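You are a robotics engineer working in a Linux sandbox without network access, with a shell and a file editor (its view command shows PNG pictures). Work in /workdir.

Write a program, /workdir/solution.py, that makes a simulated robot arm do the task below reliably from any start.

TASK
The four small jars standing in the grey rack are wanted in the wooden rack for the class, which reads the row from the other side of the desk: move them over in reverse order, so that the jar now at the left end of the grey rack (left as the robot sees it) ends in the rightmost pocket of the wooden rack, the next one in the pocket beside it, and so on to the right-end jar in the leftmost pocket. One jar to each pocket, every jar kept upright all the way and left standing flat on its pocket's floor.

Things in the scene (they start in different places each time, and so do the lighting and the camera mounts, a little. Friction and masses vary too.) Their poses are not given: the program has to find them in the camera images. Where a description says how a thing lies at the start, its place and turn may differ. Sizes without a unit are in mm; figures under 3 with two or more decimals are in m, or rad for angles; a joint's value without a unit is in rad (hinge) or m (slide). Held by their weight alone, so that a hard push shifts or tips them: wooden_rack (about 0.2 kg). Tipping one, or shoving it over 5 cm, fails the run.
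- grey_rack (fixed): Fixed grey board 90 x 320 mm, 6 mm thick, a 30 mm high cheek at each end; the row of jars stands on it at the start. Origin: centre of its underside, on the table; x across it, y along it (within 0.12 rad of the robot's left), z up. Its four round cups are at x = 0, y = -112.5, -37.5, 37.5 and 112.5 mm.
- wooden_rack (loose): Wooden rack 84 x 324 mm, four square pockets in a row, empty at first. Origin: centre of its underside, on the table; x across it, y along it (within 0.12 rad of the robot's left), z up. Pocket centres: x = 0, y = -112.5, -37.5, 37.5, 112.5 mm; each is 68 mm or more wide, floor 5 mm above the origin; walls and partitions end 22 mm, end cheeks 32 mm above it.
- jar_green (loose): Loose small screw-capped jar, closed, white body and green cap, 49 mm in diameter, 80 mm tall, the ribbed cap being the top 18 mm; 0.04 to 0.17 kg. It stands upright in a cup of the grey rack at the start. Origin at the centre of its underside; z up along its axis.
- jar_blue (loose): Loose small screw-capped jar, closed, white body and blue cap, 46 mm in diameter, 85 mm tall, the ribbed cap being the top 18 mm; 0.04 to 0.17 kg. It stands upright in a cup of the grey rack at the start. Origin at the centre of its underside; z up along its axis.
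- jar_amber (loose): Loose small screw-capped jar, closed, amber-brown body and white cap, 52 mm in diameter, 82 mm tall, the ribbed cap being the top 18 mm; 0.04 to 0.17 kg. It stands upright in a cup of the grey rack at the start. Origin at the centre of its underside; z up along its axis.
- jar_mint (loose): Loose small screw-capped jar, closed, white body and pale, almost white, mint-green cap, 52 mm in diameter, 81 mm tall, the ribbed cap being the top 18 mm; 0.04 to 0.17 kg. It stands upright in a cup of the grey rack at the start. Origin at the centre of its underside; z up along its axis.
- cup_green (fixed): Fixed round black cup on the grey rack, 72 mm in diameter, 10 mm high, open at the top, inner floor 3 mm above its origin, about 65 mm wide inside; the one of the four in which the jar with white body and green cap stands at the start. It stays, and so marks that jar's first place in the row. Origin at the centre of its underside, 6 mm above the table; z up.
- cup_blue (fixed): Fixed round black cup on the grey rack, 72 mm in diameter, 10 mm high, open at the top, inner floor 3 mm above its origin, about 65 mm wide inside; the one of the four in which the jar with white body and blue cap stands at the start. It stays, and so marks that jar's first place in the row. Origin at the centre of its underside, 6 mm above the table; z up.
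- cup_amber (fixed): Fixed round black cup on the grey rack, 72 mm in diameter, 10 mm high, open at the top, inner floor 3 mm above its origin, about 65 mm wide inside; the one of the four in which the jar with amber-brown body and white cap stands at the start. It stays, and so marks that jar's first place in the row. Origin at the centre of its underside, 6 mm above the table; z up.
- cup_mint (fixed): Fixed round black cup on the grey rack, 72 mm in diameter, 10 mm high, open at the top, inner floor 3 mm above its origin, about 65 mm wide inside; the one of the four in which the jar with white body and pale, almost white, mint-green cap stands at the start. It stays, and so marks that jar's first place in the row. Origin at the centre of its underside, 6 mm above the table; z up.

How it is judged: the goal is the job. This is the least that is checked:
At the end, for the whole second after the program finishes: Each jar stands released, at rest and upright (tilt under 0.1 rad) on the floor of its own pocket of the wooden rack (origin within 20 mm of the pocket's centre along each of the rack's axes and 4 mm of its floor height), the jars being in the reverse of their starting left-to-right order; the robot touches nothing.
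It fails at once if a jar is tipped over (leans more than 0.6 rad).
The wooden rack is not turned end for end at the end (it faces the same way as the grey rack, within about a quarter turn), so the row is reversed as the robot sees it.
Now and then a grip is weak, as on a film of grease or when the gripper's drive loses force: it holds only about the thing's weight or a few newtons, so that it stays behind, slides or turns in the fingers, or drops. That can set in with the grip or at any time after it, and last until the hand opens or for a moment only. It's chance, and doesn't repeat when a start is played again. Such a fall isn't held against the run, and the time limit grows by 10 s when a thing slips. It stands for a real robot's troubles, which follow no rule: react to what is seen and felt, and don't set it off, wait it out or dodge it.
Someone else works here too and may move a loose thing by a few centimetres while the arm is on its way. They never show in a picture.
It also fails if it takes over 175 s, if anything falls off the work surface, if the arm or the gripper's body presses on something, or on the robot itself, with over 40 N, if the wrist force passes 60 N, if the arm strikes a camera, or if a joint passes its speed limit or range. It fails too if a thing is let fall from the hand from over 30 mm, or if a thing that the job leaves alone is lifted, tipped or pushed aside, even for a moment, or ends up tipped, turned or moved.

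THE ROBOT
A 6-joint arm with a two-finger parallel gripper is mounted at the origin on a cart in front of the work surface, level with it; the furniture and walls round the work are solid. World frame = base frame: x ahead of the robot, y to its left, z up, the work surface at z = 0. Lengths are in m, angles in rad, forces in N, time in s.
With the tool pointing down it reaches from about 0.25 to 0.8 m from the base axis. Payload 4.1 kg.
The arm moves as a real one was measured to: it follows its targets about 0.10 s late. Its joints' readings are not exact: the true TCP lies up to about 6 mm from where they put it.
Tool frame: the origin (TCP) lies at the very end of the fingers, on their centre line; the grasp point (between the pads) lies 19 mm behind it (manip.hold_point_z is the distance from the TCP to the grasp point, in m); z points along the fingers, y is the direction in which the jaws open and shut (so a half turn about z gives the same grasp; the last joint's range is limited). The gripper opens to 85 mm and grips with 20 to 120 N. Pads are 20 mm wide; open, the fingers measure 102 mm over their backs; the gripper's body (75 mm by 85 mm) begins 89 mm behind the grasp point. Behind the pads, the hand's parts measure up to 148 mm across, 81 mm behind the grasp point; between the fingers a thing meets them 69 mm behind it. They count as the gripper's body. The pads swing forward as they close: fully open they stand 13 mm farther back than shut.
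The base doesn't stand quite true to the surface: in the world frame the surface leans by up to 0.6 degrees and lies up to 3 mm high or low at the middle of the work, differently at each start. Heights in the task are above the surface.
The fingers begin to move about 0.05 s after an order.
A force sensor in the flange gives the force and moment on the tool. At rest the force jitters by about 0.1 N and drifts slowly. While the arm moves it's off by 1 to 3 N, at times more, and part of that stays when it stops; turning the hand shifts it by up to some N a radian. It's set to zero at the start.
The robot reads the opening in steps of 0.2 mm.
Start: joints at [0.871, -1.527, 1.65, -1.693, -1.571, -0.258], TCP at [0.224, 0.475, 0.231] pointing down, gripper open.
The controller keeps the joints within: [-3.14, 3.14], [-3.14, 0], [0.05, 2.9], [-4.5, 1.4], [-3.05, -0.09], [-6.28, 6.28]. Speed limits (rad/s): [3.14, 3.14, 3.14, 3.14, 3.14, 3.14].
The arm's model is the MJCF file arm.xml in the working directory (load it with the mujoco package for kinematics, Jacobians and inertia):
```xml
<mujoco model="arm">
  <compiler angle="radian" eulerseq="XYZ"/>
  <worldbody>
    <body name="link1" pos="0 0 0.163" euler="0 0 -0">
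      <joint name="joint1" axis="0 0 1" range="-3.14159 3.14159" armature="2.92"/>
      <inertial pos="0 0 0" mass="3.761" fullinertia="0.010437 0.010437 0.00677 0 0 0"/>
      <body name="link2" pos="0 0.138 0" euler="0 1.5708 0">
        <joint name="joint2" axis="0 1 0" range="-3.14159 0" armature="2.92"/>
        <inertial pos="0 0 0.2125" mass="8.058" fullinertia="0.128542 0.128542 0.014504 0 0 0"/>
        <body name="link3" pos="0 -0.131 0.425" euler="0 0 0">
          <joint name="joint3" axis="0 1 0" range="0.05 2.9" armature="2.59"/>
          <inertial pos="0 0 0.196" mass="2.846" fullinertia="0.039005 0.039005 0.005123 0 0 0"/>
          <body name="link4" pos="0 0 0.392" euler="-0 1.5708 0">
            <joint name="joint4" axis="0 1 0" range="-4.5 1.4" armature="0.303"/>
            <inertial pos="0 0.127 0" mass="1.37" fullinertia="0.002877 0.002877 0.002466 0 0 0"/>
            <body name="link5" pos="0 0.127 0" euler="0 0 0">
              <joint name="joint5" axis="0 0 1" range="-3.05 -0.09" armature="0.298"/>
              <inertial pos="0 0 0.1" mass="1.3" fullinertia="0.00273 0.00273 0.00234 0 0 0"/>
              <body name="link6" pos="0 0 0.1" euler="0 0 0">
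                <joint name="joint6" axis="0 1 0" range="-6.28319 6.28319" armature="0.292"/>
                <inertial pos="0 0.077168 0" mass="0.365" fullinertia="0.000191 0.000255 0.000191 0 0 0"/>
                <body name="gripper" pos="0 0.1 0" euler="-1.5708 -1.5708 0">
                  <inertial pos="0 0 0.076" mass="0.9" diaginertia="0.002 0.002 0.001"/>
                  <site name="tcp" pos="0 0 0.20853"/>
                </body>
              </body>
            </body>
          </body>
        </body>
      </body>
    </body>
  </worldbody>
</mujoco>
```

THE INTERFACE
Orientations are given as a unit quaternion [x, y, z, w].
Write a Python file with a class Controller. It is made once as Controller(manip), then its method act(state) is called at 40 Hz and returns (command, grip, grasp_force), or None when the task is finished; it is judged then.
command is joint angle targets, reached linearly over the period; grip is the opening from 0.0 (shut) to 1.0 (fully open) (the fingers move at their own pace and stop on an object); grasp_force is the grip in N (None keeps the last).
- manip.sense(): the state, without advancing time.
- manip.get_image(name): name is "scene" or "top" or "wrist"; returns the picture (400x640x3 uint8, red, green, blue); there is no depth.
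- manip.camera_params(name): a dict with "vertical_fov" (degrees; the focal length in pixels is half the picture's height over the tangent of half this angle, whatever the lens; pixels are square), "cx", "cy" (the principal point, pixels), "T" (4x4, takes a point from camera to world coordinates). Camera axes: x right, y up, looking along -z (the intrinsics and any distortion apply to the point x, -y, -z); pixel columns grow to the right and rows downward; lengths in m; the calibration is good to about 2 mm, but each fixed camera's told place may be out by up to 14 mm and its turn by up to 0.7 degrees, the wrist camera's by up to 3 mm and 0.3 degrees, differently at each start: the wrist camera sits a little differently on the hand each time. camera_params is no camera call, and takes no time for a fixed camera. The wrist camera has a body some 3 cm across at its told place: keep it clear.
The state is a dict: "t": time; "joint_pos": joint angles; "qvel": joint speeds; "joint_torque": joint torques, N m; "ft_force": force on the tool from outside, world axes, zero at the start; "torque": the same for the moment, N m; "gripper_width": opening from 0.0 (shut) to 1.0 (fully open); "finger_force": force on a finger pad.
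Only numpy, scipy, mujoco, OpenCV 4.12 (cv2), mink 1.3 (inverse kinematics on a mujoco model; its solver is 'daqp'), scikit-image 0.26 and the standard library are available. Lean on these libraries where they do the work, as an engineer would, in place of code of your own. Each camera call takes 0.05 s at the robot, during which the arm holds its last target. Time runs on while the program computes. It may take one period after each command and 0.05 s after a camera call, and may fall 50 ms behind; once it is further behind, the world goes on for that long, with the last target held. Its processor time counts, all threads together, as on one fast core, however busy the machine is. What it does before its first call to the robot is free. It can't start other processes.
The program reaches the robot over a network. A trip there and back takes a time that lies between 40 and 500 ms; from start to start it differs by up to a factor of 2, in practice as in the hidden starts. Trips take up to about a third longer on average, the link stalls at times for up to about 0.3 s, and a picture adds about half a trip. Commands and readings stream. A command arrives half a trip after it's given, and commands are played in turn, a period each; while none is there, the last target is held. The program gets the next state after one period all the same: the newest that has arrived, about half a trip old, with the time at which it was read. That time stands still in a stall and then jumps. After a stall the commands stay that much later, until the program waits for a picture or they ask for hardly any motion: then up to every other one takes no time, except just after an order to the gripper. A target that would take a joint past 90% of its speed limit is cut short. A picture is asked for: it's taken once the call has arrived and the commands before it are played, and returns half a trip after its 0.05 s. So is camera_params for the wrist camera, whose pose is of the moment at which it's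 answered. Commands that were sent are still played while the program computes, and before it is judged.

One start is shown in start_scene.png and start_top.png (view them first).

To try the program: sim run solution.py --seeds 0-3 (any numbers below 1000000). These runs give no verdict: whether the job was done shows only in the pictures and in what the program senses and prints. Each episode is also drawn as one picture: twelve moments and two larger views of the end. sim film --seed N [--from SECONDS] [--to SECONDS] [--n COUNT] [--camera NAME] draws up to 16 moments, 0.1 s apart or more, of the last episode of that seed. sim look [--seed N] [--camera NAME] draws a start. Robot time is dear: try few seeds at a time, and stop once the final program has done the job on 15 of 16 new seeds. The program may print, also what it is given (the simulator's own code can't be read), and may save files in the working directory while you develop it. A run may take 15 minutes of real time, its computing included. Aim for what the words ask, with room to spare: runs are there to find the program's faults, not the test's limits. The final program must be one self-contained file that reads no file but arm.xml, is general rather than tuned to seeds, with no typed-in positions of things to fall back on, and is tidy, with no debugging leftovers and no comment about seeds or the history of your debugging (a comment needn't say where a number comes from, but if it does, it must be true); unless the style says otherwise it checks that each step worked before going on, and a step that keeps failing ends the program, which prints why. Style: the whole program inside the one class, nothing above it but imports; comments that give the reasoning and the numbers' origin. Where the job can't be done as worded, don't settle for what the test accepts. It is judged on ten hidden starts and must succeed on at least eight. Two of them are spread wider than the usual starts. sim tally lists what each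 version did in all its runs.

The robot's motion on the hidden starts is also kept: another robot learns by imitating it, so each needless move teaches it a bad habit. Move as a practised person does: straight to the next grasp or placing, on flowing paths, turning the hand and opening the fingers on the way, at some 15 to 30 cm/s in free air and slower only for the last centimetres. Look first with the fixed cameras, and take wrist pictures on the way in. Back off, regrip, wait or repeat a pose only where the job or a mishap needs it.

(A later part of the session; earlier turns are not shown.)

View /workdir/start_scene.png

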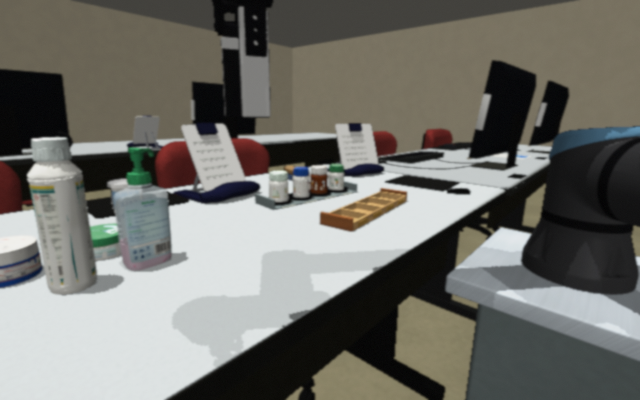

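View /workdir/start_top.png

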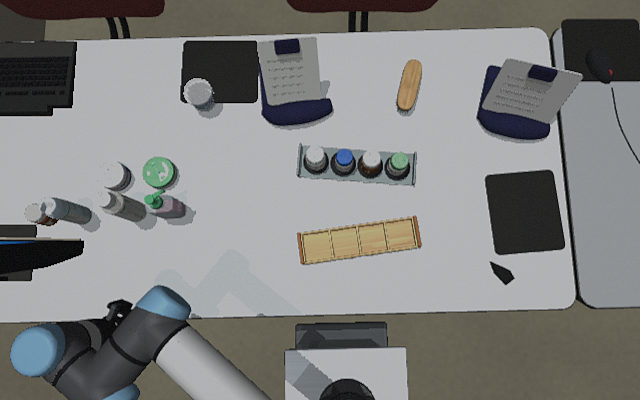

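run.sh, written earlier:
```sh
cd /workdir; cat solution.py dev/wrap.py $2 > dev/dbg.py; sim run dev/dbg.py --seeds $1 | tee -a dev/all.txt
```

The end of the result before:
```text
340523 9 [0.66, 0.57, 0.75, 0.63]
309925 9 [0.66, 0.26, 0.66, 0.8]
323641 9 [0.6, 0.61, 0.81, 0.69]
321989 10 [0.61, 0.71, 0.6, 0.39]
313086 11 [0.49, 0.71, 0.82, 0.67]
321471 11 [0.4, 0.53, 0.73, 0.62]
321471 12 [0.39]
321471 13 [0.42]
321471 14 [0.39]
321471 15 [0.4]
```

```bash
cd /workdir; python - <<'E'
from dev.ed import *
rep('''    # From just above, a standing jar's outline scores over 0.5 and a lying one's up to 0.45.
    STANDING = 0.48
''','''    STANDING = 0.45     # outline score: measured at 0.5 to 0.8 for standing jars, 0.4 for lying ones
''')
rep("(0.0 if jar.lost else 0.1)","(0.0 if jar.lost else 0.08)")
rep("self.STANDING - 0.06 and self._in_pocket(jar)  # scores are lower from up here","self.STANDING and self._in_pocket(jar)")
save()
E
cat > dev/inj.py <<'E'

_B2=Controller
class Controller(_B2):
    n=0; cur=None; blind=0
    def _carry(s,j):
        s.cur=j; r=yield from super()._carry(j); s.cur=None
        if j is s.jars[1] and not s.blind: s.blind=1
        return r
    def _track_wood(s,v):
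        if s.blind==1: s.blind=2; print('BLIND'); return False
        return super()._track_wood(v)
    def act(s,st):
        r=super().act(st)
        if r and (0<s.n<10 or (s.n==0 and s.cur is s.jars[2] and abs(s.pos[0]-s.cur.base[0])>.36*abs(s.wood[0]-s.cur.base[0]))):
            s.n+=1; return r[0],(2*s.jars[2].radius+.004)/.085,r[2]
        return r
E
bash dev/run.sh 7,9 dev/inj.py
```

```text
seed 7: ran (42.52 s, 0.92 s of it while the program computed)
  peaks (forces smoothed over 0.04 s; joint_speed as a share of its limit): {'wrist_N': 20.09, 'joint_speed': 0.28}
  printed:
    dev/log_321989.pkl
    3.3 1 (white d[  0. -10.] s0.55 | wood [-6.  4.  2.  0.] | wood [ 2.  3.  0. -3.] | held [-0.3  4.   8.5] | felt 2.0 in 1.2 ff 22
    wood [-2. -2.  0.  0.] | 10.4 2 (green d[-1.  6.] s0.62 | BLIND
    wood [ 4.  1.  2. -2.] | wood [-0. -0. -2.  0.] | held [-0.2  2.5  8. ] | felt 1.6 in 1.3 ff 22
    wood [-3. -1. -1.  3.] | 20.5 3 (white d[1. 2.] s0.56 | jar 3 (white cap) slipped out of the fingers; looking for it.
    wood [ 3.  1.  2. -5.] | 24.4 3 (white d[ 45. -44.] s0.42 | wood [-2. -1. -2.  2.] | 25.4 3 (white d[ 44. -44.] s0.48 | wood [1. 1. 3. 2.] | held [-0.3 -2.5 -2. ] | felt -2.2 in 2.0 ff 21
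    wood [-2. -1.  0.  2.] | 33.6 4 (blue  d[-2.  3.] s0.71 | wood [ 3. -0. -0. -4.] | held [-0.6  1.   0. ] | felt -0.7 in 1.6 ff 29
    wood [ 0. -1. -0.  2.] | 41.1 1 (white d[-1. -2.] s0.62 | 41.1 2 (green d[ 1. -1.] s0.70 | 41.1 3 (white d[0. 3.] s0.60 | 41.1 4 (blue  d[-5.  2.] s0.75 | Done: the four jars stand in the wooden rack in reverse order.
seed 9: ran (30.74 s, 0.73 s of it while the program computed)
  peaks (forces smoothed over 0.04 s; joint_speed as a share of its limit): {'wrist_N': 21.93, 'joint_speed': 0.29}; upsets: ['wooden_rack was moved 22 mm at 6.2 s']
  printed:
    dev/log_321471.pkl
    3.1 1 (blue  d[-12.  -6.] s0.66 | wood - | wood [-21. -10.   0.  -3.] | wood [0. 1. 2. 0.] | held [2.  0.2 0.5] | felt 0.3 in 1.5 ff 21
    wood - | 12.8 2 (white d[-0. -1.] s0.57 | BLIND
    wood [-0.  1.  0. -2.] | wood [ 1. -1. -1.  0.] | held [ 2.1 -0.8  1. ] | felt 0.7 in 1.6 ff 21
    wood [-4. -2. -4. -1.] | 24.2 3 (white d[ 0. -3.] s0.54 | jar 3 (white cap) slipped out of the fingers; looking for it.
    wood [-5.  0.  2. 90.] | 28.1 3 (white d[32. 45.] s0.39 | wood [-2. -1. -1.  2.] | 29.2 3 (white d[26. 44.] s0.44 | Stopped: jar 3 (white cap) is not to be seen standing; it may have fallen over
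seed 7 drawn, picture: /workdir/pics/film_13_7.png
seed 9 drawn, picture: /workdir/pics/film_13_9.png
2 run
```

```bash
cd /workdir; python -c "
from dev.lg import *
A,T=load(321989);B,U=load(321471)
sheet([p['rgb'] for p in (A[8],A[9],A[-1],B[-3],B[-2],B[-1])],name='dev/a.png'); trace(U,26.1,27.6,2); print(A[8]['pos'],B[-1]['pos'])"; cp dev/log_321989.pkl dev/drop7.pkl; cp dev/log_321471.pkl dev/drop9.pkl
```

View /workdir/dev/a.png

```text
26.125 cmd [502.3  56.2 115. ] at [538.1  61.6  81.7] F [ 0.9  0.6 -2.4] g 0.00 w 48.6 ff 20.9
26.183 cmd [494.4  48.2 114.2] at [538.2  61.5  93. ] F [ 1.1  1.  -1. ] g 0.00 w 48.6 ff 20.9
26.225 cmd [486.7  37.8 113.2] at [537.6  61.5 100.1] F [ 1.9  0.8 -0.7] g 0.00 w 48.6 ff 20.9
26.258 cmd [479.6  25.9 112.1] at [535.9  61.5 105. ] F [ 2.3  1.  -1.1] g 0.00 w 48.6 ff 20.9
26.333 cmd [473.2  13.6 110.9] at [528.1  61.5 112.2] F [2.4 1.  0.1] g 0.00 w 48.6 ff 20.9
26.367 cmd [467.3   0.9 109.7] at [523.3  61.4 113.9] F [ 1.6  0.6 -0.4] g 0.00 w 48.6 ff 20.9
26.433 cmd [461.7 -11.9 108.5] at [512.6  60.1 115.1] F [ 0.2  2.4 -1.4] g 0.00 w 48.6 ff 20.9
26.483 cmd [456.1 -24.6 107.3] at [504.6  56.2 114.9] F [ 0.6  2.9 -0.2] g 0.00 w 48.6 ff 20.9
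26.533 cmd [449.7 -37.  106.1] at [496.6  49.3 114.4] F [0.5 1.3 0.7] g 0.00 w 48.6 ff 20.9
26.575 cmd [442.4 -48.9 105. ] at [490.2  41.5 113.6] F [-0.6  1.8 -1.2] g 0.00 w 50.1 ff 6.3
26.642 cmd [433.9 -60.  103.9] at [480.8  26.7 112.3] F [-0.2  2.4  0.1] g 0.00 w 55.8 ff 0.0
26.683 cmd [424.4 -69.8 103. ] at [475.4  16.6 111.4] F [ 0.5  1.1 -1. ] g 0.00 w 56.0 ff 0.0
26.725 cmd [414.4 -77.2 102.3] at [470.3   6.3 110.3] F [-1.1  0.5 -1.8] g 0.00 w 56.0 ff 0.0
26.775 cmd [404.9 -81.9 101.9] at [464.5  -6.4 109.1] F [-1.   0.9 -1.6] g 0.00 w 56.0 ff 0.0
26.833 cmd [397.  -84.3 101.6] at [457.7 -21.2 107.8] F [ 0.2  0.9 -1. ] g 0.00 w 53.6 ff 0.0
26.892 cmd [391.1 -85.3 101.5] at [450.2 -35.7 106.3] F [2.3 1.8 0.4] g 0.00 w 45.1 ff 0.0
26.933 cmd [387.5 -85.5 101.5] at [444.2 -45.6 105.4] F [0.5 0.8 0.5] g 0.00 w 38.9 ff 0.0
26.983 cmd [387.1 -85.6 101.6] at [436.  -56.8 104.3] F [0.4 1.1 1.1] g 1.00 w 31.5 ff 0.0
27.025 cmd [387.1 -85.5 102.3] at [428.4 -65.2 103.5] F [ 0.5  0.1 -0.9] g 1.00 w 25.2 ff 0.0
27.083 cmd [387.3 -85.4 104.6] at [417.1 -74.4 102.6] F [ 1.8 -1.5 -1.2] g 1.00 w 16.6 ff 0.0
27.125 cmd [388.7 -84.4 108.7] at [409.3 -79.1 102.2] F [-0.4 -1.2 -1.4] g 1.00 w 10.3 ff 0.0
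27.192 cmd [392.4 -81.8 113.7] at [398.6 -83.4 101.8] F [-0.3  0.  -1.3] g 1.00 w 0.9 ff 0.0
27.233 cmd [398.9 -77.3 118. ] at [393.6 -84.6 101.7] F [-0.7  1.4 -0.3] g 1.00 w 0.0 ff 0.0
27.275 cmd [407.6 -71.2 121.2] at [390.1 -85.2 101.6] F [-0.9  0.4 -0.2] g 1.00 w 0.0 ff 0.0
27.333 cmd [417.2 -64.5 123.2] at [388.  -85.5 101.8] F [-0.4  0.9 -0.3] g 1.00 w 5.9 ff 0.0
27.383 cmd [426.  -58.3 124.3] at [387.3 -85.5 102.5] F [ 0.3  0.6 -0.8] g 1.00 w 13.3 ff 0.0
27.433 cmd [433.2 -53.3 124.8] at [387.5 -85.1 104.5] F [-0.2  0.2 -1.9] g 1.00 w 20.8 ff 0.0
27.483 cmd [438.5 -49.6 124.9] at [388.8 -84.2 108. ] F [-1.6 -0.1 -0.3] g 1.00 w 28.4 ff 0.0
27.533 cmd [441.9 -47.2 125. ] at [392.3 -81.9 112.4] F [-1.2 -0.7 -0.1] g 1.00 w 35.7 ff 0.0
27.575 cmd [443.6 -46.  125. ] at [397.  -78.8 116. ] F [-1.2 -0.7 -0.1] g 1.00 w 42.0 ff 0.0
[0.509  0.2157 0.125 ] [ 0.4442 -0.0456  0.175 ]
```

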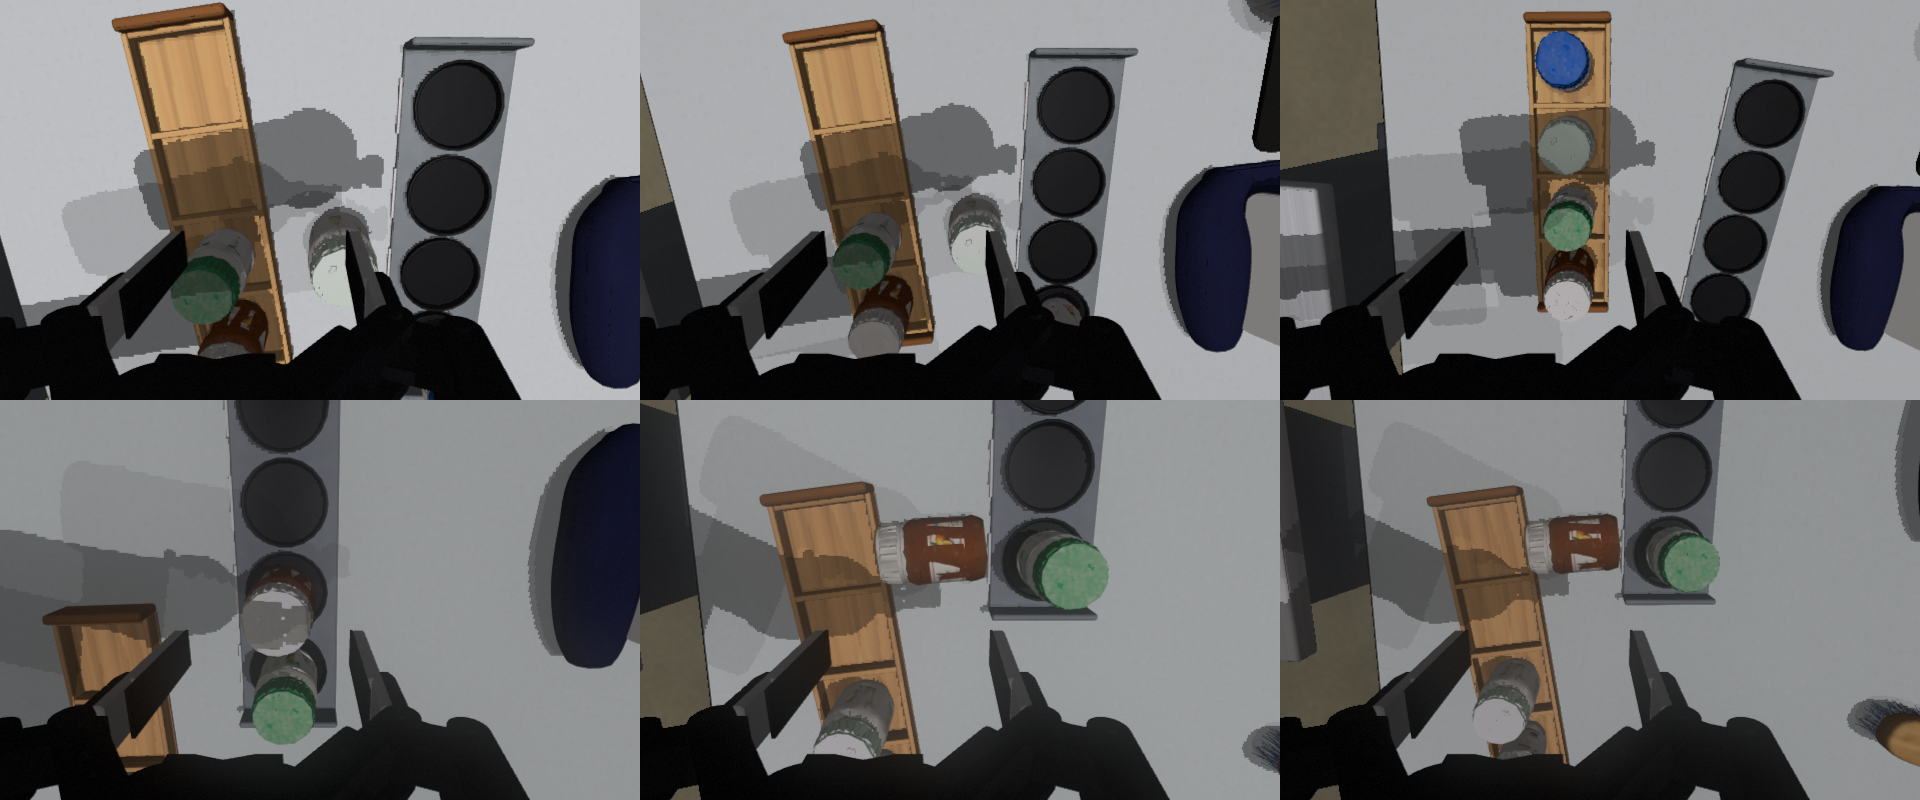

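```bash
cd /workdir; python - <<'E'
from dev.ed import *
rep('self.grip == 0.0 and not self._empty()','state["finger_force"] > 0.0 and not self._empty()')
between("        # The first search covers","        else:\n            raise RuntimeError(f\"{jar.name} is not to",'''        # The first search covers the top camera's worst error, about 30 mm. If it is not convincing,
        # look from higher up, where the hand's shadow falls elsewhere, over the best match so far.
        base = jar.base
        for height in (self.HOVER, self.HOVER + 0.05):
            yield from self._move(self._free_path(np.array([*base[:2], height])), self._grasp_turn(jar))
            view = yield from self._look()
            if self.aligned:
                self._track_wood(view)
            base, score = self._fit_jar(view, jar, 0.075 if jar.lost else 0.033)
            if score > self.STANDING - (0.0 if jar.lost else 0.08):  # an untouched jar needs less proof
                break
''')
between("        if z < self.HOVER - 0.03:","        return [[x, y, goal[2]], goal]",'''        if z < self.HOVER - 0.03 and np.linalg.norm(goal[:2] - [x, y]) > 0.01:
            # The fingers are beside a jar: straight up until they are past its lid.
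            top = np.array([x, y, self.HOVER + 0.01])
            return [[x, y, self.HOVER - 0.025], top, 0.7 * top + 0.3 * goal, goal]
''')
save()
from dev.lg import *
A,T=load('dev/drop7.pkl'); trace(T,37.6,39.6,2)
E
bash dev/run.sh 10-13
```

```text
37.617 cmd [436.9 311.5 109.6] at [436.  311.8 110.9] F [-0.1  0.8 -0.5] g 0.00 w 42.9 ff 28.6
37.675 cmd [438.3 311.1 106.6] at [436.  311.8 110.9] F [-0.5  0.8 -0.5] g 0.00 w 42.9 ff 28.6
37.717 cmd [439.4 310.7 101.6] at [436.  311.8 110.9] F [-0.4  1.  -0.7] g 0.00 w 42.9 ff 28.6
37.775 cmd [439.7 310.6  95.8] at [436.  311.8 110.9] F [-0.3  0.9 -0.6] g 0.00 w 42.9 ff 28.6
37.825 cmd [439.7 310.6  89.8] at [436.1 311.8 110.9] F [-0.5  0.8 -0.4] g 0.00 w 42.9 ff 28.6
37.875 cmd [439.7 310.6  83.8] at [436.4 311.7 110.5] F [-1.1  0.4  0.1] g 0.00 w 42.9 ff 28.6
37.925 cmd [439.7 310.6  77.8] at [437.2 311.5 109.2] F [-0.9  1.   1.1] g 0.00 w 42.9 ff 28.6
37.967 cmd [439.7 310.6  71.8] at [438.1 311.2 106.9] F [-1.2  0.6  0.6] g 0.00 w 42.9 ff 28.6
38.025 cmd [439.7 310.6  66.2] at [439.2 310.9 102.3] F [-0.   0.6  0.8] g 0.00 w 42.9 ff 28.6
38.058 cmd [439.7 310.6  62. ] at [439.5 310.8  99. ] F [-1.   0.7  0.2] g 0.00 w 42.9 ff 28.6
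38.125 cmd [439.7 310.6  59.8] at [439.7 310.7  91.3] F [-0.4  1.  -0.4] g 0.00 w 42.9 ff 28.6
38.175 cmd [439.7 310.6  59.1] at [439.7 310.6  85.3] F [-0.5  0.9 -0.1] g 0.00 w 42.9 ff 28.6
38.217 cmd [439.7 310.6  58.9] at [439.7 310.6  80.3] F [-1.1  1.9  0.4] g 0.00 w 42.9 ff 28.6
38.267 cmd [439.7 310.6  58.6] at [439.7 310.6  74.4] F [-0.2  0.9 -0. ] g 0.00 w 42.9 ff 28.6
38.325 cmd [439.7 310.6  58.4] at [439.6 310.6  67.9] F [-0.6  0.7 -0.5] g 0.00 w 42.9 ff 28.6
38.375 cmd [439.7 310.6  58.1] at [439.5 310.5  63.6] F [-0.7  1.2 -1.3] g 0.00 w 42.9 ff 28.6
38.425 cmd [439.7 310.6  57.9] at [439.5 310.5  60.9] F [-0.8  0.5 -1. ] g 0.00 w 42.9 ff 28.6
38.475 cmd [439.7 310.6  57.6] at [439.5 310.5  59.5] F [-0.4  0.2 -0.9] g 0.00 w 42.9 ff 28.6
38.525 cmd [439.7 310.6  57.4] at [439.6 310.5  58.9] F [-0.4  0.6 -0.6] g 0.00 w 42.9 ff 28.6
38.575 cmd [439.7 310.6  57.1] at [439.6 310.6  58.6] F [-0.6  0.6 -0.7] g 0.00 w 42.9 ff 28.6
38.625 cmd [439.7 310.6  56.9] at [439.6 310.6  58.4] F [-0.4  0.7 -0.5] g 0.00 w 42.9 ff 28.6
38.675 cmd [439.7 310.6  56.6] at [439.7 310.6  58.1] F [-0.2  0.9 -0.5] g 0.00 w 42.9 ff 28.6
38.725 cmd [439.7 310.6  56.4] at [439.7 310.6  57.9] F [-0.3  0.7 -0.2] g 0.00 w 42.9 ff 28.6
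38.775 cmd [439.7 310.6  56.1] at [439.7 310.6  57.6] F [-0.3  0.7 -0. ] g 0.00 w 42.9 ff 28.6
38.825 cmd [439.7 310.6  55.9] at [439.6 310.6  57.4] F [-0.5  0.8  0.2] g 0.00 w 42.9 ff 28.6
38.858 cmd [439.7 310.6  55.6] at [439.7 310.6  57.2] F [-0.7  0.8 -0.1] g 0.00 w 42.9 ff 28.6
38.925 cmd [439.7 310.6  55.4] at [439.6 310.6  56.9] F [-0.4  1.  -0.6] g 0.00 w 42.9 ff 28.6
38.967 cmd [439.7 310.6  55.1] at [439.6 310.6  56.7] F [-0.9  0.6 -0.8] g 0.00 w 42.9 ff 28.6
39.025 cmd [439.7 310.6  54.9] at [439.7 310.6  56.4] F [-0.1  0.9 -0.4] g 0.00 w 42.9 ff 28.6
39.075 cmd [439.7 310.6  54.6] at [439.7 310.6  56.2] F [-0.3  0.9 -0.5] g 0.00 w 42.9 ff 28.6
39.125 cmd [439.7 310.6  54.4] at [439.7 310.6  55.9] F [-0.4  0.9 -0.1] g 0.00 w 42.9 ff 28.6
39.175 cmd [439.7 310.6  56.1] at [439.8 310.6  55.8] F [-1.5  0.1  4.9] g 1.00 w 42.9 ff 29.0
39.225 cmd [439.7 310.6  56.1] at [439.9 310.7  55.7] F [-2.4 -0.3  7.5] g 1.00 w 42.9 ff 29.3
39.258 cmd [439.7 310.6  56.1] at [439.9 310.7  55.7] F [-2.7 -0.4  9.6] g 1.00 w 42.9 ff 29.4
39.317 cmd [439.7 310.6  56.1] at [440.1 310.7  55.6] F [-3.7 -0.6 12.8] g 1.00 w 42.9 ff 29.7
39.375 cmd [439.7 310.6  56.1] at [440.2 310.8  55.6] F [-4.7 -1.3 16.2] g 1.00 w 42.9 ff 30.0
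39.425 cmd [439.7 310.6  56.1] at [440.1 310.8  55.7] F [-1.   0.5 -0.7] g 1.00 w 44.4 ff 5.0
39.483 cmd [439.7 310.6  56.2] at [439.8 310.6  55.9] F [-0.6  0.4  0.4] g 1.00 w 52.5 ff 0.0
39.525 cmd [439.7 310.6  57. ] at [439.8 310.6  56.1] F [-0.7  0.3  0.4] g 1.00 w 58.7 ff 0.0
39.567 cmd [439.7 310.6  59.3] at [439.8 310.6  56.1] F [-0.7  0.7  0.2] g 1.00 w 65.0 ff 0.0
seed 10: ran (38.17 s, 0.64 s of it while the program computed)
  peaks (forces smoothed over 0.04 s; joint_speed as a share of its limit): {'wrist_N': 16.39, 'joint_speed': 0.3}
  printed:
    dev/log_332162.pkl
    4.2 1 (white d[ -1. -11.] s0.69 | wood [2. 4. 0. 0.] | wood [-0.  1.  2. -2.] | held [-2.  -0.2  0. ] | felt -1.6 in 2.2 ff 22
    wood [-1. -1. -4.  0.] | 12.9 2 (green d[-1.  5.] s0.74 | wood [0. 1. 4. 2.] | held [-1.5 -0.6  1. ] | felt 0.5 in 1.7 ff 21
    wood [-0. -1. -4. -2.] | 20.5 3 (blue  d[0. 2.] s0.76 | wood [1. 1. 3. 2.] | held [-1.4 -1.1 -1. ] | felt -0.6 in 1.9 ff 21
    wood [-0. -0. -4.  2.] | 28.5 4 (white d[3. 4.] s0.67 | wood [ 0. -0.  5. -1.] | held [-1.6  0.9 -0.5] | felt -0.6 in 1.9 ff 21
    wood [-2. -1.  0. -2.] | 36.7 1 (white d[1. 1.] s0.68 | 36.7 2 (green d[0. 1.] s0.67 | 36.7 3 (blue  d[2. 1.] s0.77 | 36.7 4 (white d[ 3. -3.] s0.59 | Done: the four jars stand in the wooden rack in reverse order.
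seed 11: ran (37.69 s, 0.7 s of it while the program computed)
  peaks (forces smoothed over 0.04 s; joint_speed as a share of its limit): {'wrist_N': 17.05, 'joint_speed': 0.29}
  printed:
    dev/log_301055.pkl
    4.0 1 (blue  d[19. -5.] s0.75 | wood [ 3.  0. -2. -8.] | wood [-1.  1. -0. -4.] | held [ 1.8 -2.2 -5. ] | felt 0.5 in 1.6 ff 21
    wood [-1. -1.  0.  1.] | 11.5 2 (white d[-1. -2.] s0.66 | wood [ 2.  1.  1. -2.] | held [ 0.9 -1.1 -4. ] | felt -0.4 in 1.8 ff 21
    wood [-2. -2.  0.  8.] | 19.3 3 (green d[-1.  3.] s0.76 | wood [  2.   1.  -0. -10.] | held [ 1.  -0.1 -2.5] | felt 1.3 in 1.4 ff 21
    wood - | 27.6 4 (white d[ 2. -2.] s0.66 | wood [-0. -1.  1.  0.] | held [ 1.4 -1.1 -6. ] | felt -0.9 in 1.9 ff 28
    wood [-1. -0. -0.  2.] | 36.2 1 (blue  d[ 1. -1.] s0.68 | 36.2 2 (white d[3. 0.] s0.73 | 36.2 3 (green d[3. 1.] s0.72 | 36.2 4 (white d[ 1. -2.] s0.63 | Done: the four jars stand in the wooden rack in reverse order.
seed 12: ran (37.83 s, 0.65 s of it while the program computed)
  peaks (forces smoothed over 0.04 s; joint_speed as a share of its limit): {'wrist_N': 22.69, 'joint_speed': 0.27}
  printed:
    dev/log_301112.pkl
    4.1 1 (white d[  1. -12.] s0.65 | wood [-8. -0. -2. -4.] | wood [5. 1. 6. 3.] | held [0.2 1.5 4.5] | felt -1.2 in 1.8 ff 22
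    wood - | 11.4 2 (white d[ 1. -3.] s0.62 | wood [-1. -0. -1.  2.] | held [0.2 1.5 6. ] | felt 1.4 in 1.3 ff 24
    wood - | 19.1 3 (blue  d[0. 2.] s0.71 | wood [ 0.  0.  1. -2.] | held [0.2 2.  5.5] | felt -1.1 in 1.8 ff 22
    wood - | 28.3 4 (green d[ 2. -1.] s0.66 | wood [ 0. -1.  0.  1.] | held [0.3 2.5 8. ] | felt 1.3 in 1.4 ff 22
    wood [-0. -0. -0.  2.] | 36.4 1 (white d[-1. -1.] s0.55 | 36.4 2 (white d[-1.  0.] s0.76 | 36.4 3 (blue  d[0. 2.] s0.76 | 36.4 4 (green d[-2.  2.] s0.69 | Done: the four jars stand in the wooden rack in reverse order.
seed 13: ran (57.73 s, 1.08 s of it while the program computed)
  peaks (forces smoothed over 0.04 s; joint_speed as a share of its limit): {'wrist_N': 33.47, 'joint_speed': 0.28}; upsets: ['wooden_rack was moved 32 mm at 4.4 s']
  printed:
    dev/log_341123.pkl
    3.6 1 (white d[-12.  -6.] s0.55 | wood [-4. -6. -2. -5.] | The grip on jar 1 (white cap) is weak; setting it back to grip anew.
    held [  2.5   0.3 -22.5] | felt None in 1.9 ff 3
    wood - | wood [-11. -24.   6.   2.] | wood [-0. -1. -2. -2.] | held [ 2.  -0.2  3. ] | felt -0.3 in 1.7 ff 23
    wood [-2.  2.  2.  0.] | 20.7 2 (white d[ 3. -6.] s0.62 | wood [-0. -2. -0.  0.] | held [ 2.  -0.2  4. ] | felt 0.3 in 1.7 ff 22
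    wood [-2.  0. -2.  2.] | 29.1 3 (blue  d[ 1. -3.] s0.69 | wood [ 3.  0.  2. -2.] | held [1.6 0.3 2. ] | felt None in 3.3 ff 10
    wood [-2. -1. -1.  0.] | 38.5 4 (green d[-1. -3.] s0.60 | wood [2. 1. 2. 0.] | held [2.2 1.2 3.5] | felt 1.2 in 1.4 ff 22
    wood [ 1. -2.  0.  2.] | 46.0 1 (white d[1. 0.] s0.45 | 46.0 2 (white d[-1.  1.] s0.73 | 46.0 3 (blue  d[0. 2.] s0.73 | 46.0 4 (green d[-4.  3.] s0.65 | wood [-0.  2. -0.  0.] | 47.5 1 (white d[1. 3.] s0.52 | wood [ 0.  0.  0. -2.] | 49.4 1 (white d[-1. -1.] s0.44 | 49.4 2 (white d[0. 0.] s0.72 | 49.4 3 (blue  d[ 1. -1.] s0.73 | 49.4 4 (green d[0. 0.] s0.66 | wood [-0. -0.  0.  1.] | 50.9 1 (white d[1. 0.] s0.52 | wood [ 0.  0.  0. -2.] | 52.8 1 (white d[-1.  0.] s0.45 | 52.8 2 (white d[0. 0.] s0.71 | 52.8 3 (blue  d[0. 1.] s0.73 | 52.8 4 (green d[0. 0.] s0.66 | wood [-0.  0.  0.  3.] | 54.4 1 (white d[1. 0.] s0.52 | wood [ 0.  0.  0. -2.] | 56.3 1 (white d[-1. -1.] s0.44 | 56.3 2 (white d[ 0. -1.] s0.71 | 56.3 3 (blue  d[ 0. -2.] s0.74 | 56.3 4 (green d[ 1. -4.] s0.64 | Stopped: jar 1 (white cap) does not stay in its pocket
seed 10 drawn, picture: /workdir/pics/film_17_10.png
seed 11 drawn, picture: /workdir/pics/film_17_11.png
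seed 12 drawn, picture: /workdir/pics/film_17_12.png
seed 13 drawn, picture: /workdir/pics/film_17_13.png
4 run
```

```bash
cd /workdir; python - <<'E'
from dev.lg import *
A,T=load(341123); print([(s['t'],round(s['ft_force'][2])) for s,_,_ in T if s['ft_force'][2]>22]); trace(T,32.2,36.6,5)
E
```

View /workdir/pics/film_17_13.png

```text
[(17.8667, 24), (17.9, 26), (17.925, 28), (17.9417, 30), (17.9667, 32), (17.9917, 35), (18.0167, 29), (26.6333, 23), (26.6333, 23), (26.6583, 25), (26.7167, 24)]
32.667 cmd [425.7 140.4 106.7] at [425.5 140.4 107.5] F [ 1.  -0.6 -0.5] g 0.00 w 43.8 ff 10.0
32.758 cmd [426.5 140.3  97.5] at [425.5 140.4 107.4] F [ 0.8 -0.6 -0.6] g 0.00 w 43.8 ff 10.0
32.908 cmd [426.6 140.3  82.6] at [425.5 140.4 107.5] F [ 0.9 -0.7 -0.8] g 0.00 w 43.8 ff 10.0
33.033 cmd [426.6 140.3  67.6] at [425.7 140.4 107.1] F [ 0.8 -0.5  0.2] g 0.00 w 43.8 ff 10.0
33.167 cmd [426.6 140.3  56.5] at [426.6 140.3 100. ] F [0.7 0.5 0.1] g 0.00 w 43.8 ff 10.0
33.292 cmd [426.6 140.3  54.8] at [426.7 140.3  86.2] F [-0.6 -0.1 -0.4] g 0.00 w 43.8 ff 10.0
33.408 cmd [426.6 140.3  54.2] at [426.6 140.3  72.2] F [ 0.1 -1.2 -1.1] g 0.00 w 43.8 ff 10.0
33.542 cmd [426.6 140.3  53.6] at [426.4 140.3  58.9] F [ 0.5 -1.  -1.3] g 0.00 w 43.8 ff 10.1
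33.667 cmd [426.6 140.3  53.1] at [426.4 140.3  55.1] F [ 0.8 -0.5 -1.1] g 0.00 w 43.8 ff 10.0
33.792 cmd [426.6 140.3  52.6] at [426.5 140.3  54.3] F [ 0.4 -0.5  0.2] g 0.00 w 43.8 ff 10.0
33.900 cmd [426.6 140.3  52. ] at [426.6 140.3  53.8] F [ 0.7 -0.3  0.1] g 0.00 w 43.8 ff 10.0
34.033 cmd [426.6 140.3  51.3] at [426.5 140.3  53.1] F [ 0.3 -0.4  0.1] g 0.00 w 43.8 ff 10.0
34.150 cmd [426.6 140.3  50.9] at [426.6 140.3  52.7] F [ 0.5 -0.2  0.1] g 0.00 w 43.8 ff 10.0
34.292 cmd [426.6 140.3  50.3] at [426.6 140.3  52. ] F [ 0.2 -0.1 -0.3] g 0.00 w 43.8 ff 10.0
34.417 cmd [426.6 140.3  49.7] at [426.7 140.3  51.5] F [-0.3 -0.2  1.2] g 0.00 w 43.8 ff 10.2
34.542 cmd [426.6 140.3  49.2] at [426.6 140.3  50.9] F [-0.2 -0.2  1.6] g 0.00 w 43.8 ff 10.1
34.658 cmd [426.6 140.3  48.7] at [426.7 140.3  50.5] F [-0.  -0.3  1.4] g 0.00 w 43.8 ff 10.1
34.783 cmd [426.6 140.3  48.1] at [426.7 140.3  49.9] F [ 0.1 -0.3  1.2] g 0.00 w 43.8 ff 10.1
34.917 cmd [426.6 140.3  47.6] at [426.7 140.3  49.4] F [ 0.4 -0.4  1.2] g 0.00 w 43.8 ff 10.1
35.008 cmd [426.6 140.3  47.2] at [426.7 140.3  49. ] F [ 0.4 -0.3  1.2] g 0.00 w 43.8 ff 10.1
35.167 cmd [426.6 140.3  46.6] at [426.7 140.3  48.3] F [ 0.1 -0.3  1.4] g 0.00 w 43.8 ff 10.1
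35.283 cmd [426.6 140.3  46. ] at [426.7 140.3  47.8] F [ 0.3 -0.4  1.4] g 0.00 w 43.8 ff 10.1
35.400 cmd [426.6 140.3  45.5] at [426.6 140.3  47.3] F [ 0.2 -0.7  1.3] g 0.00 w 43.8 ff 10.0
35.525 cmd [426.6 140.3  45. ] at [426.7 140.3  46.8] F [ 0.3 -0.5  1.6] g 0.00 w 43.8 ff 10.1
35.658 cmd [426.6 140.3  44.4] at [426.6 140.3  46.2] F [ 0.2 -0.5  1.5] g 0.00 w 43.8 ff 10.0
35.783 cmd [426.6 140.3  43.9] at [426.6 140.3  45.7] F [ 0.7 -0.2  1.4] g 0.00 w 43.8 ff 10.1
35.917 cmd [426.6 140.3  43.7] at [426.7 140.3  45.2] F [ 0.3 -0.7  1.6] g 1.00 w 43.8 ff 10.1
36.042 cmd [426.6 140.3  43.7] at [426.7 140.3  44.6] F [ 0.6 -0.9  1.4] g 1.00 w 43.8 ff 10.1
36.158 cmd [426.6 140.3  43.7] at [426.7 140.3  44.1] F [ 0.7 -0.2  1.4] g 1.00 w 43.8 ff 10.1
36.292 cmd [426.6 140.3  44.1] at [426.6 140.3  43.7] F [ 0.4 -0.5  0.2] g 1.00 w 56.0 ff 0.0
36.400 cmd [426.6 140.3  51.3] at [426.6 140.3  43.7] F [ 0.9 -0.3  0.6] g 1.00 w 72.2 ff 0.0
36.517 cmd [426.6 140.3  72.4] at [426.6 140.3  43.7] F [ 1.  -0.5  0.3] g 1.00 w 84.9 ff 0.0
```

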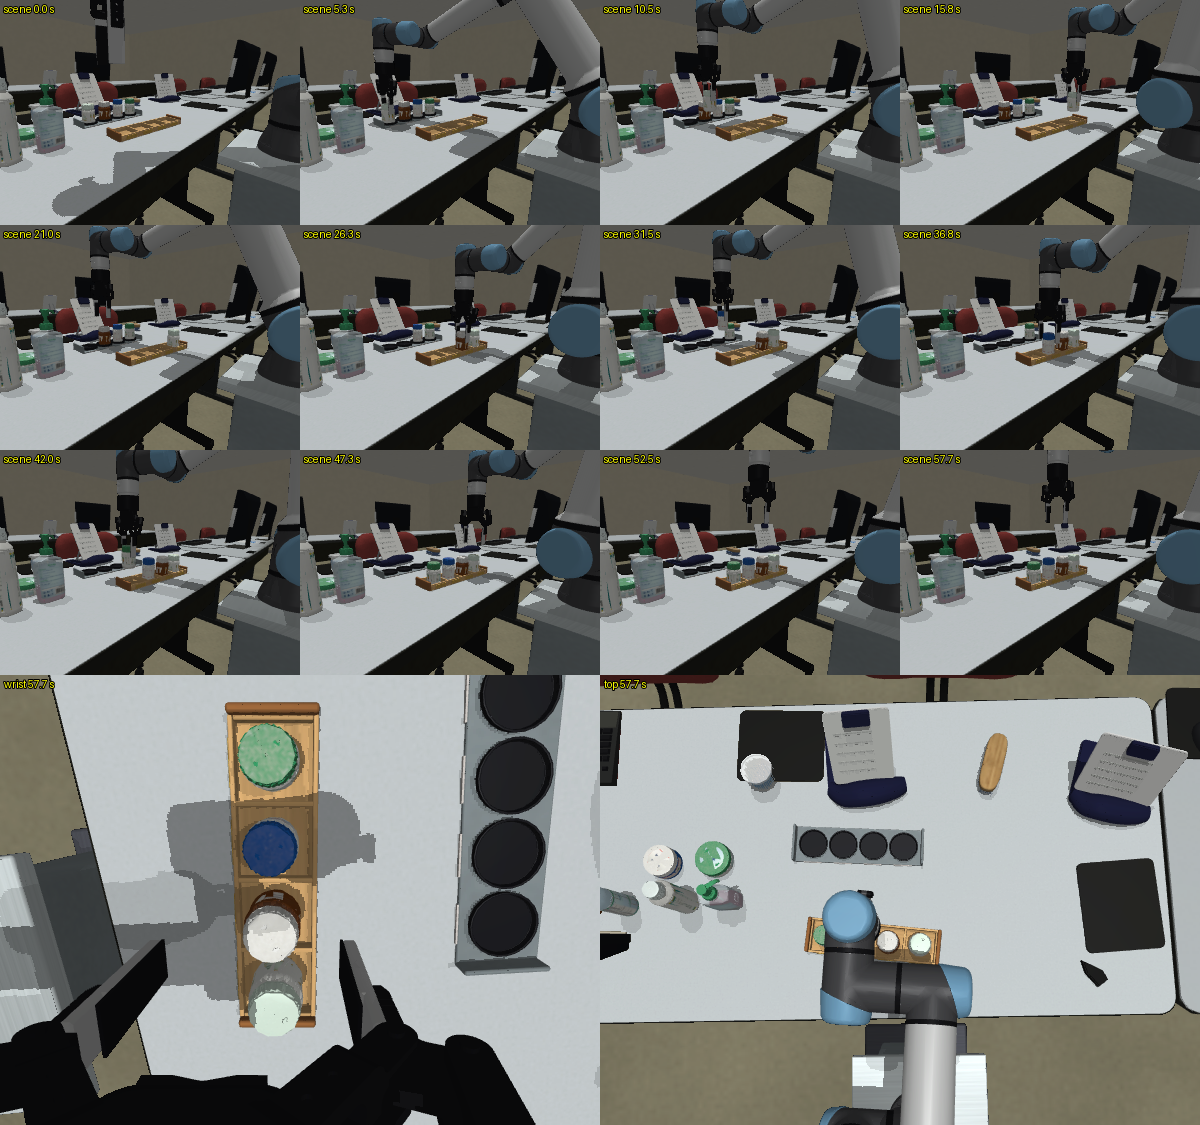

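```bash
cd /workdir; python - <<'E'
from dev.ed import *
between("        todo = self.jars\n","    def _transfer",'''        for jar in self.jars:
            yield from self._transfer(jar)
        yield from self._inspect()
        print("Done: the four jars stand in the wooden rack in reverse order.")

''')
between("    def _inspect","    def _in_pocket",'''    def _inspect(self):
        """Withdraw to where the wrist camera sees the whole row; go back to any jar in doubt."""
        yield from self._move([[*self.pos[:2], 0.10], [*self.pos[:2], 0.17], self._on(self.wood, [0, 0, 0.21])],
                              self._down(self.wood[3]))
        view = yield from self._look()
        self._track_wood(view)
        for jar in self.jars:
            jar.base, score = self._fit_jar(view, jar, 0.009)
            jar.lost = score < (self.FAINT if jar.cap == "white" else self.CLEAR) or not self._in_pocket(jar)
        for jar in self.jars:
            if jar.lost:
                yield from self._transfer(jar)

''')
between("    STANDING =","    TRIES",'''    # Outline scores. Lying jars were measured at about 0.4 and standing ones at 0.5 to 0.8, but
    # white lids against the white desk, seen from high up, at as little as 0.44.
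    CLEAR = 0.45
    FAINT = 0.37
''')
rep("self.STANDING - (0.0 if jar.lost else 0.08)","(self.CLEAR if jar.lost else self.FAINT)")
rep('cap)", radius=radius','cap)", cap=cap, radius=radius')
rep('> 0.5 * self.GRIP_FORCE','> 0.75 * self.GRIP_FORCE  # sound grips read 21 N or more')
between("    # Pressing a jar down","    # Outline scores",'''    # Pressing a jar down was measured at 13 to 19 N/mm and is felt some 0.4 s late. A target that
    # leads the newest reading by no more than this keeps the press near 25 N even if the link stalls.
    LEAD = 0.0015
''')
rep("slid < 0.025","slid < 0.03")
rep("sound grips read 21 N or more","sound grips read over 20 N")
save()
from dev.lg import *
import glob
for f in glob.glob('dev/log_*'):
    A,T=load(f); ff=np.array([s['finger_force'] for s,_,_ in T]); g=np.array([x[2] for x in T])
    print(f,[(T[i][0]['t'],ff[i-1:i+5].round().tolist()) for i in np.flatnonzero((ff[:-1]>15)&(ff[1:]<15)&(g[1:]==0))])
E
sed -n 1,290p solution.py
```

```text
dev/log_341123.pkl [(5.1917, [21.0, 17.0, 12.0, 12.0, 11.0, 4.0]), (30.725, [19.0, 19.0, 13.0, 10.0, 10.0, 10.0])]
dev/log_301112.pkl []
dev/log_313086.pkl [(22.0583, [20.0, 20.0, 12.0, 5.0, 5.0, 3.0])]
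dev/log_323641.pkl []
dev/log_309925.pkl [(13.5917, [21.0, 21.0, 5.0, 5.0, 5.0, 4.0])]
dev/log_301055.pkl []
dev/log_332162.pkl []
dev/log_340523.pkl []
dev/log_321471.pkl [(26.55, [21.0, 21.0, 6.0, 0.0, 0.0, 0.0])]
dev/log_321989.pkl [(22.8667, [21.0, 21.0, 5.0, 0.0, 0.0, 0.0]), (36.375, [21.0, 19.0, 2.0, 29.0, 29.0, 29.0])]
from types import SimpleNamespace

import cv2
import mink
import mujoco
import numpy as np
from scipy.interpolate import BSpline
from scipy.spatial.transform import Rotation


class Controller:
    """Moves the four jars from the grey rack to the wooden rack, in reverse order.

    The top camera finds both racks roughly. One wrist picture above each jar places the grasp. One
    above each pocket shows the rack and the held jar together, so that the errors of the camera
    mount and the joints cancel, and a moved rack or a slid jar is seen before it matters.

    The job is a generator that yields once per control period. A rack is (x, y, z, yaw).
    """

    # From the task's description.
    PERIOD = 0.025
    STROKE = 0.085
    ROW = np.array([0.1125, 0.0375, -0.0375, -0.1125])  # cups and pockets, left to right
    CUP_FLOOR = 0.009
    POCKET_FLOOR = 0.005
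    # Radius, height and cap radius (the last fitted to wrist pictures). The amber and the mint jar
    # differ by 1 mm only and the order goes by place, so both count as "white".
    SIZES = {"blue": (0.023, 0.085, 0.0225), "green": (0.0245, 0.080, 0.023), "white": (0.026, 0.0815, 0.0245)}

    GRIP_FORCE = 20.0   # the gripper's least, and over ten times the heaviest jar's weight
    GRIP_DEPTH = 0.038  # fingertips below the lid: the whole pad bears, above the jar's middle
    HOVER = 0.125       # fingertips about 3 cm above the lids
    CARRY = 0.060       # a carried jar's underside: a short fall, yet over the walls if it slides
    SPEED = 0.28
    ACCEL = 0.9
    # Pressing a jar down was measured at 13 to 19 N/mm and is felt some 0.4 s late. A target that
    # leads the newest reading by no more than this keeps the press near 25 N even if the link stalls.
    LEAD = 0.0015
    # Outline scores. Lying jars were measured at about 0.4 and standing ones at 0.5 to 0.8, but
    # white lids against the white desk, seen from high up, at as little as 0.44.
    CLEAR = 0.45
    FAINT = 0.37
    TRIES = 4
    UP = np.array([0.0, 0.0, 1.0])

    def __init__(self, manip):
        self.manip = manip
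        model = mujoco.MjModel.from_xml_path("arm.xml")
        self.arm = mink.Configuration(model)  # the commanded joints
        self.scratch = mink.Configuration(model)
        self.task = mink.FrameTask("tcp", "site", 1.0, 1.0)
        self.grip = 1.0
        self.aligned = False  # whether the top camera's offset has been taken out
        self.floor_errors = [0.0]  # felt minus seen height of the pocket floors so far
        self.script = self._job()

    def act(self, state):
        self.state = state
        if state["finger_force"] > 0.0 and not self._empty():
            self.last_held = self._tool(state["joint_pos"])[:3, 3]  # where to look if the jar drops
        try:
            next(self.script)
        except StopIteration:
            return None
        except RuntimeError as why:
            print("Stopped:", why)
            return None
        return self.arm.q, self.grip, self.GRIP_FORCE

    # ------------------------------------------------------------------ the job

    def _job(self):
        """Left jar first: all other jars then stand to the right of both ends of each carry."""
        self._survey()
        for jar in self.jars:
            yield from self._transfer(jar)
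        yield from self._inspect()
        print("Done: the four jars stand in the wooden rack in reverse order.")

    def _transfer(self, jar):
        """Bring one jar to its pocket; after a mishap, take it up again from wherever it stands."""
        for attempt in range(self.TRIES):
            if attempt == 0 or jar.lost:
                expected_there = self._in_pocket(jar)
                yield from self._approach(jar)
                if expected_there and self._in_pocket(jar):  # as when it slid straight down into it
                    jar.placed = True
                    return
            if (yield from self._grasp(jar)) and (yield from self._carry(jar)) and (yield from self._place(jar)):
                return
        raise RuntimeError(f"{jar.name} could not be moved in {self.TRIES} tries")

    def _approach(self, jar):
        """Fly over the jar, opening and turning the hand on the way, and find it exactly."""
        self.grip = 1.0
        # The first search covers the top camera's worst error, about 30 mm. If it is not convincing,
        # look from higher up, where the hand's shadow falls elsewhere, over the best match so far.
        base = jar.base
        for height in (self.HOVER, self.HOVER + 0.05):
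            yield from self._move(self._free_path(np.array([*base[:2], height])), self._grasp_turn(jar))
            view = yield from self._look()
            if self.aligned:
                self._track_wood(view)
            base, score = self._fit_jar(view, jar, 0.075 if jar.lost else 0.033)
            if score > (self.CLEAR if jar.lost else self.FAINT):  # an untouched jar needs less proof
                break
        else:
            raise RuntimeError(f"{jar.name} is not to be seen standing; it may have fallen over")
        if not self.aligned:
            shift = base - jar.base
            self.grey[:3] += shift
            self.wood[:3] += shift
            for other in self.jars:
                other.base = other.base + shift
            self.aligned = True
            self._track_wood(view)
        jar.base, jar.lost = base, False

    def _grasp(self, jar):
        """Go down round the jar and close. True if the opening fits the jar and the grip is firm."""
        grasp = jar.base + (jar.height - self.GRIP_DEPTH) * self.UP
        yield from self._descend(grasp, self._grasp_turn(jar), 0.18)
        self.grip = 0.0
        if (yield from self._wait(lambda: self._opening() < 2 * jar.radius + 0.002)):
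            deadline = self.state["t"] + 0.25  # the force builds up within about 0.1 s
            yield from self._wait(lambda: self._firm() or self.state["t"] > deadline)
            if self._firm() and not self._empty():
                return True
            jar.lost = self._empty()
        else:
            jar.lost = True
        print(f"No firm grip on {jar.name}; trying again.")
        yield from self._release(jar)
        return False

    def _carry(self, jar):
        """Lift the jar and bring it over its pocket. False if it has to be grasped anew."""
        start, rot = self.pos, self.rot
        goal = self._on(self.wood, [0, jar.pocket, self.CARRY + jar.height - self.GRIP_DEPTH])

        def trouble():
            # Once it has left its place, the nearest safe spot for a weakly held jar is its pocket.
            return self._empty() or (not self._firm() and np.linalg.norm((self.pos - start)[:2]) < 0.003)

        if not (yield from self._move(self._carry_path(jar, goal), self._down(self.wood[3]), until=trouble)):
            return True
        if not self._empty():
            print(f"The grip on {jar.name} is weak; setting it back to grip anew.")
            view = yield from self._look()
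            if not self._empty():
                height = max(start[2], jar.base[2] - self._fit_held(view, jar)[2])
                yield from self._lower(np.array([*start[:2], height]), rot, 0.005)
        if self._empty():
            self._note_drop(jar)
        else:
            yield from self._release(jar)
        return False

    def _place(self, jar):
        """Look at rack and jar, set the jar on the pocket's floor and let go. False if it dropped."""
        hover = self.pos[2]
        for _ in range(self.TRIES):
            view = yield from self._look()
            seen = self._track_wood(view)
            if self._empty():
                break
            if not seen:
                yield from self._find_wood_again(jar)
                continue
            spot, rot = self._on(self.wood, [0, jar.pocket, self.POCKET_FLOOR]), self._down(self.wood[3])
            if np.linalg.norm((spot - self.pos)[:2]) > 0.012:
                # The rack has been moved and may be moving still: follow it and look again.
                yield from self._move([[*spot[:2], hover]], rot)
                continue
            goal = spot - self._fit_held(view, jar)
            # Seen heights are good to about 2 mm; part of the error repeats from jar to jar.
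            felt = yield from self._lower(goal + np.mean(self.floor_errors) * self.UP, rot, 0.0025)
            if self._empty():
                break
            if felt is not None and felt > goal[2] + 0.008:  # the walls stand 17 mm over the floor
                print(f"{jar.name} met a wall; looking again.")
                yield from self._move([[*self.pos[:2], hover]])
                continue
            if felt is not None and abs(felt - goal[2]) < 0.005:
                self.floor_errors.append(felt - goal[2])
            yield from self._release(jar)
            jar.base, jar.placed = spot, True
            return True
        else:
            raise RuntimeError(f"{jar.name} does not go into its pocket")
        self._note_drop(jar)
        return False

    def _find_wood_again(self, jar):
        """Raise the held jar over the others and look at the rack's left end, which it can't hide."""
        low, high = self.pos[2], self.pos[2] + 0.10
        lookout = self._on(self.wood, [0, 0.06, 0])
        yield from self._move([[*self.pos[:2], high - 0.04], [*self.pos[:2], high], [*lookout[:2], high]])
        if not self._track_wood((yield from self._look())):
            raise RuntimeError("the wooden rack is no longer to be seen")
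        x, y, _ = self._on(self.wood, [0, jar.pocket, 0])
        yield from self._move([[x, y, high], [x, y, high - 0.04], [x, y, low]], self._down(self.wood[3]))

    def _lower(self, goal, rot, margin):
        """Go down to `margin` above the goal, then feel for the floor. Returns the height felt, if any."""
        rest = self.state["ft_force"][2]
        near = goal + margin * self.UP
        if self.pos[2] > near[2]:
            yield from self._descend(near, rot, 0.12)
        for _ in range(round(6.0 / self.PERIOD)):
            reached = self._tool(self.state["joint_pos"])[2, 3]
            # The sensor is off by up to 3 N in motion, and at times by more in fast motion.
            if self.state["ft_force"][2] - rest > (4.0 if reached < near[2] + 0.002 else 8.0):
                self._command(np.array([*self.pos[:2], min(reached + 0.0003, self.pos[2] + 0.005)]), self.rot)
                return reached
            # A weakly held jar slides in the fingers rather than let the floor be felt.
            if self._empty() or reached < goal[2] - (0.007 if self._firm() else 0.0):
                break
            z = max(self.pos[2] - 0.005 * self.PERIOD, min(reached, near[2]) - self.LEAD)
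            self._command(np.array([*self.pos[:2], min(z, self.pos[2])]), self.rot)
            yield
        return None

    def _release(self, jar):
        self.grip = 1.0
        if not (yield from self._wait(lambda: self._opening() > 2 * jar.radius + 0.003)):
            raise RuntimeError("the gripper does not open")

    def _note_drop(self, jar):
        print(f"{jar.name} slipped out of the fingers; looking for it.")
        jar.lost = True
        if np.linalg.norm((self.last_held - jar.base)[:2]) > 0.01:
            # Desk, pocket or cup: all three floors lie within 5 mm of this height.
            jar.base = np.array([*self.last_held[:2], self.wood[2] + 0.004])

    def _inspect(self):
        """Withdraw to where the wrist camera sees the whole row; go back to any jar in doubt."""
        yield from self._move([[*self.pos[:2], 0.10], [*self.pos[:2], 0.17], self._on(self.wood, [0, 0, 0.21])],
                              self._down(self.wood[3]))
        view = yield from self._look()
        self._track_wood(view)
        for jar in self.jars:
            jar.base, score = self._fit_jar(view, jar, 0.009)
            jar.lost = score < (self.FAINT if jar.cap == "white" else self.CLEAR) or not self._in_pocket(jar)
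        for jar in self.jars:
            if jar.lost:
                yield from self._transfer(jar)

    def _in_pocket(self, jar):
        """Between the walls, 35 mm from the pocket's centre, give or take 3 mm for the measurement."""
        return np.abs(self._within(self.wood, jar.base)[:2] - [0, jar.pocket]).max() < 0.038 - jar.radius

    # ------------------------------------------------------------------ the hand

    def _opening(self):
        return self.state["gripper_width"] * self.STROKE

    def _empty(self):
        return self._opening() < 0.038  # the thinnest jar reads 43 mm

    def _firm(self):
        return self.state["finger_force"] > 0.75 * self.GRIP_FORCE  # sound grips read over 20 N

    def _wait(self, done):
        """Hold still until `done`, for at most 2 s: a stroke, the longest trip and a stall."""
        for _ in range(round(2.0 / self.PERIOD)):
            if done():
                return True
            yield
        return False

    def _grasp_turn(self, jar):
        """Jaws across the row; for a stray jar, the least turn at which the fingers miss the rest."""
        others = self._others(jar)

        def room(turn):
            jaw = 0.047 * self._down(self.grey[3] + turn)[:2, 1]  # middle of an open finger
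            gap = min(np.linalg.norm(others - jar.base[:2] - side * jaw, axis=1).min() for side in (-1, 1))
            return min(gap, 0.048) - 0.001 * abs(turn)

        return self._down(self.grey[3] + max(np.linspace(-1.5, 1.5, 13), key=room))

    def _others(self, jar):
        return np.array([other.base[:2] for other in self.jars if other is not jar])

    # ------------------------------------------------------------------ frames and motion

    @staticmethod
    def _down(yaw):
```

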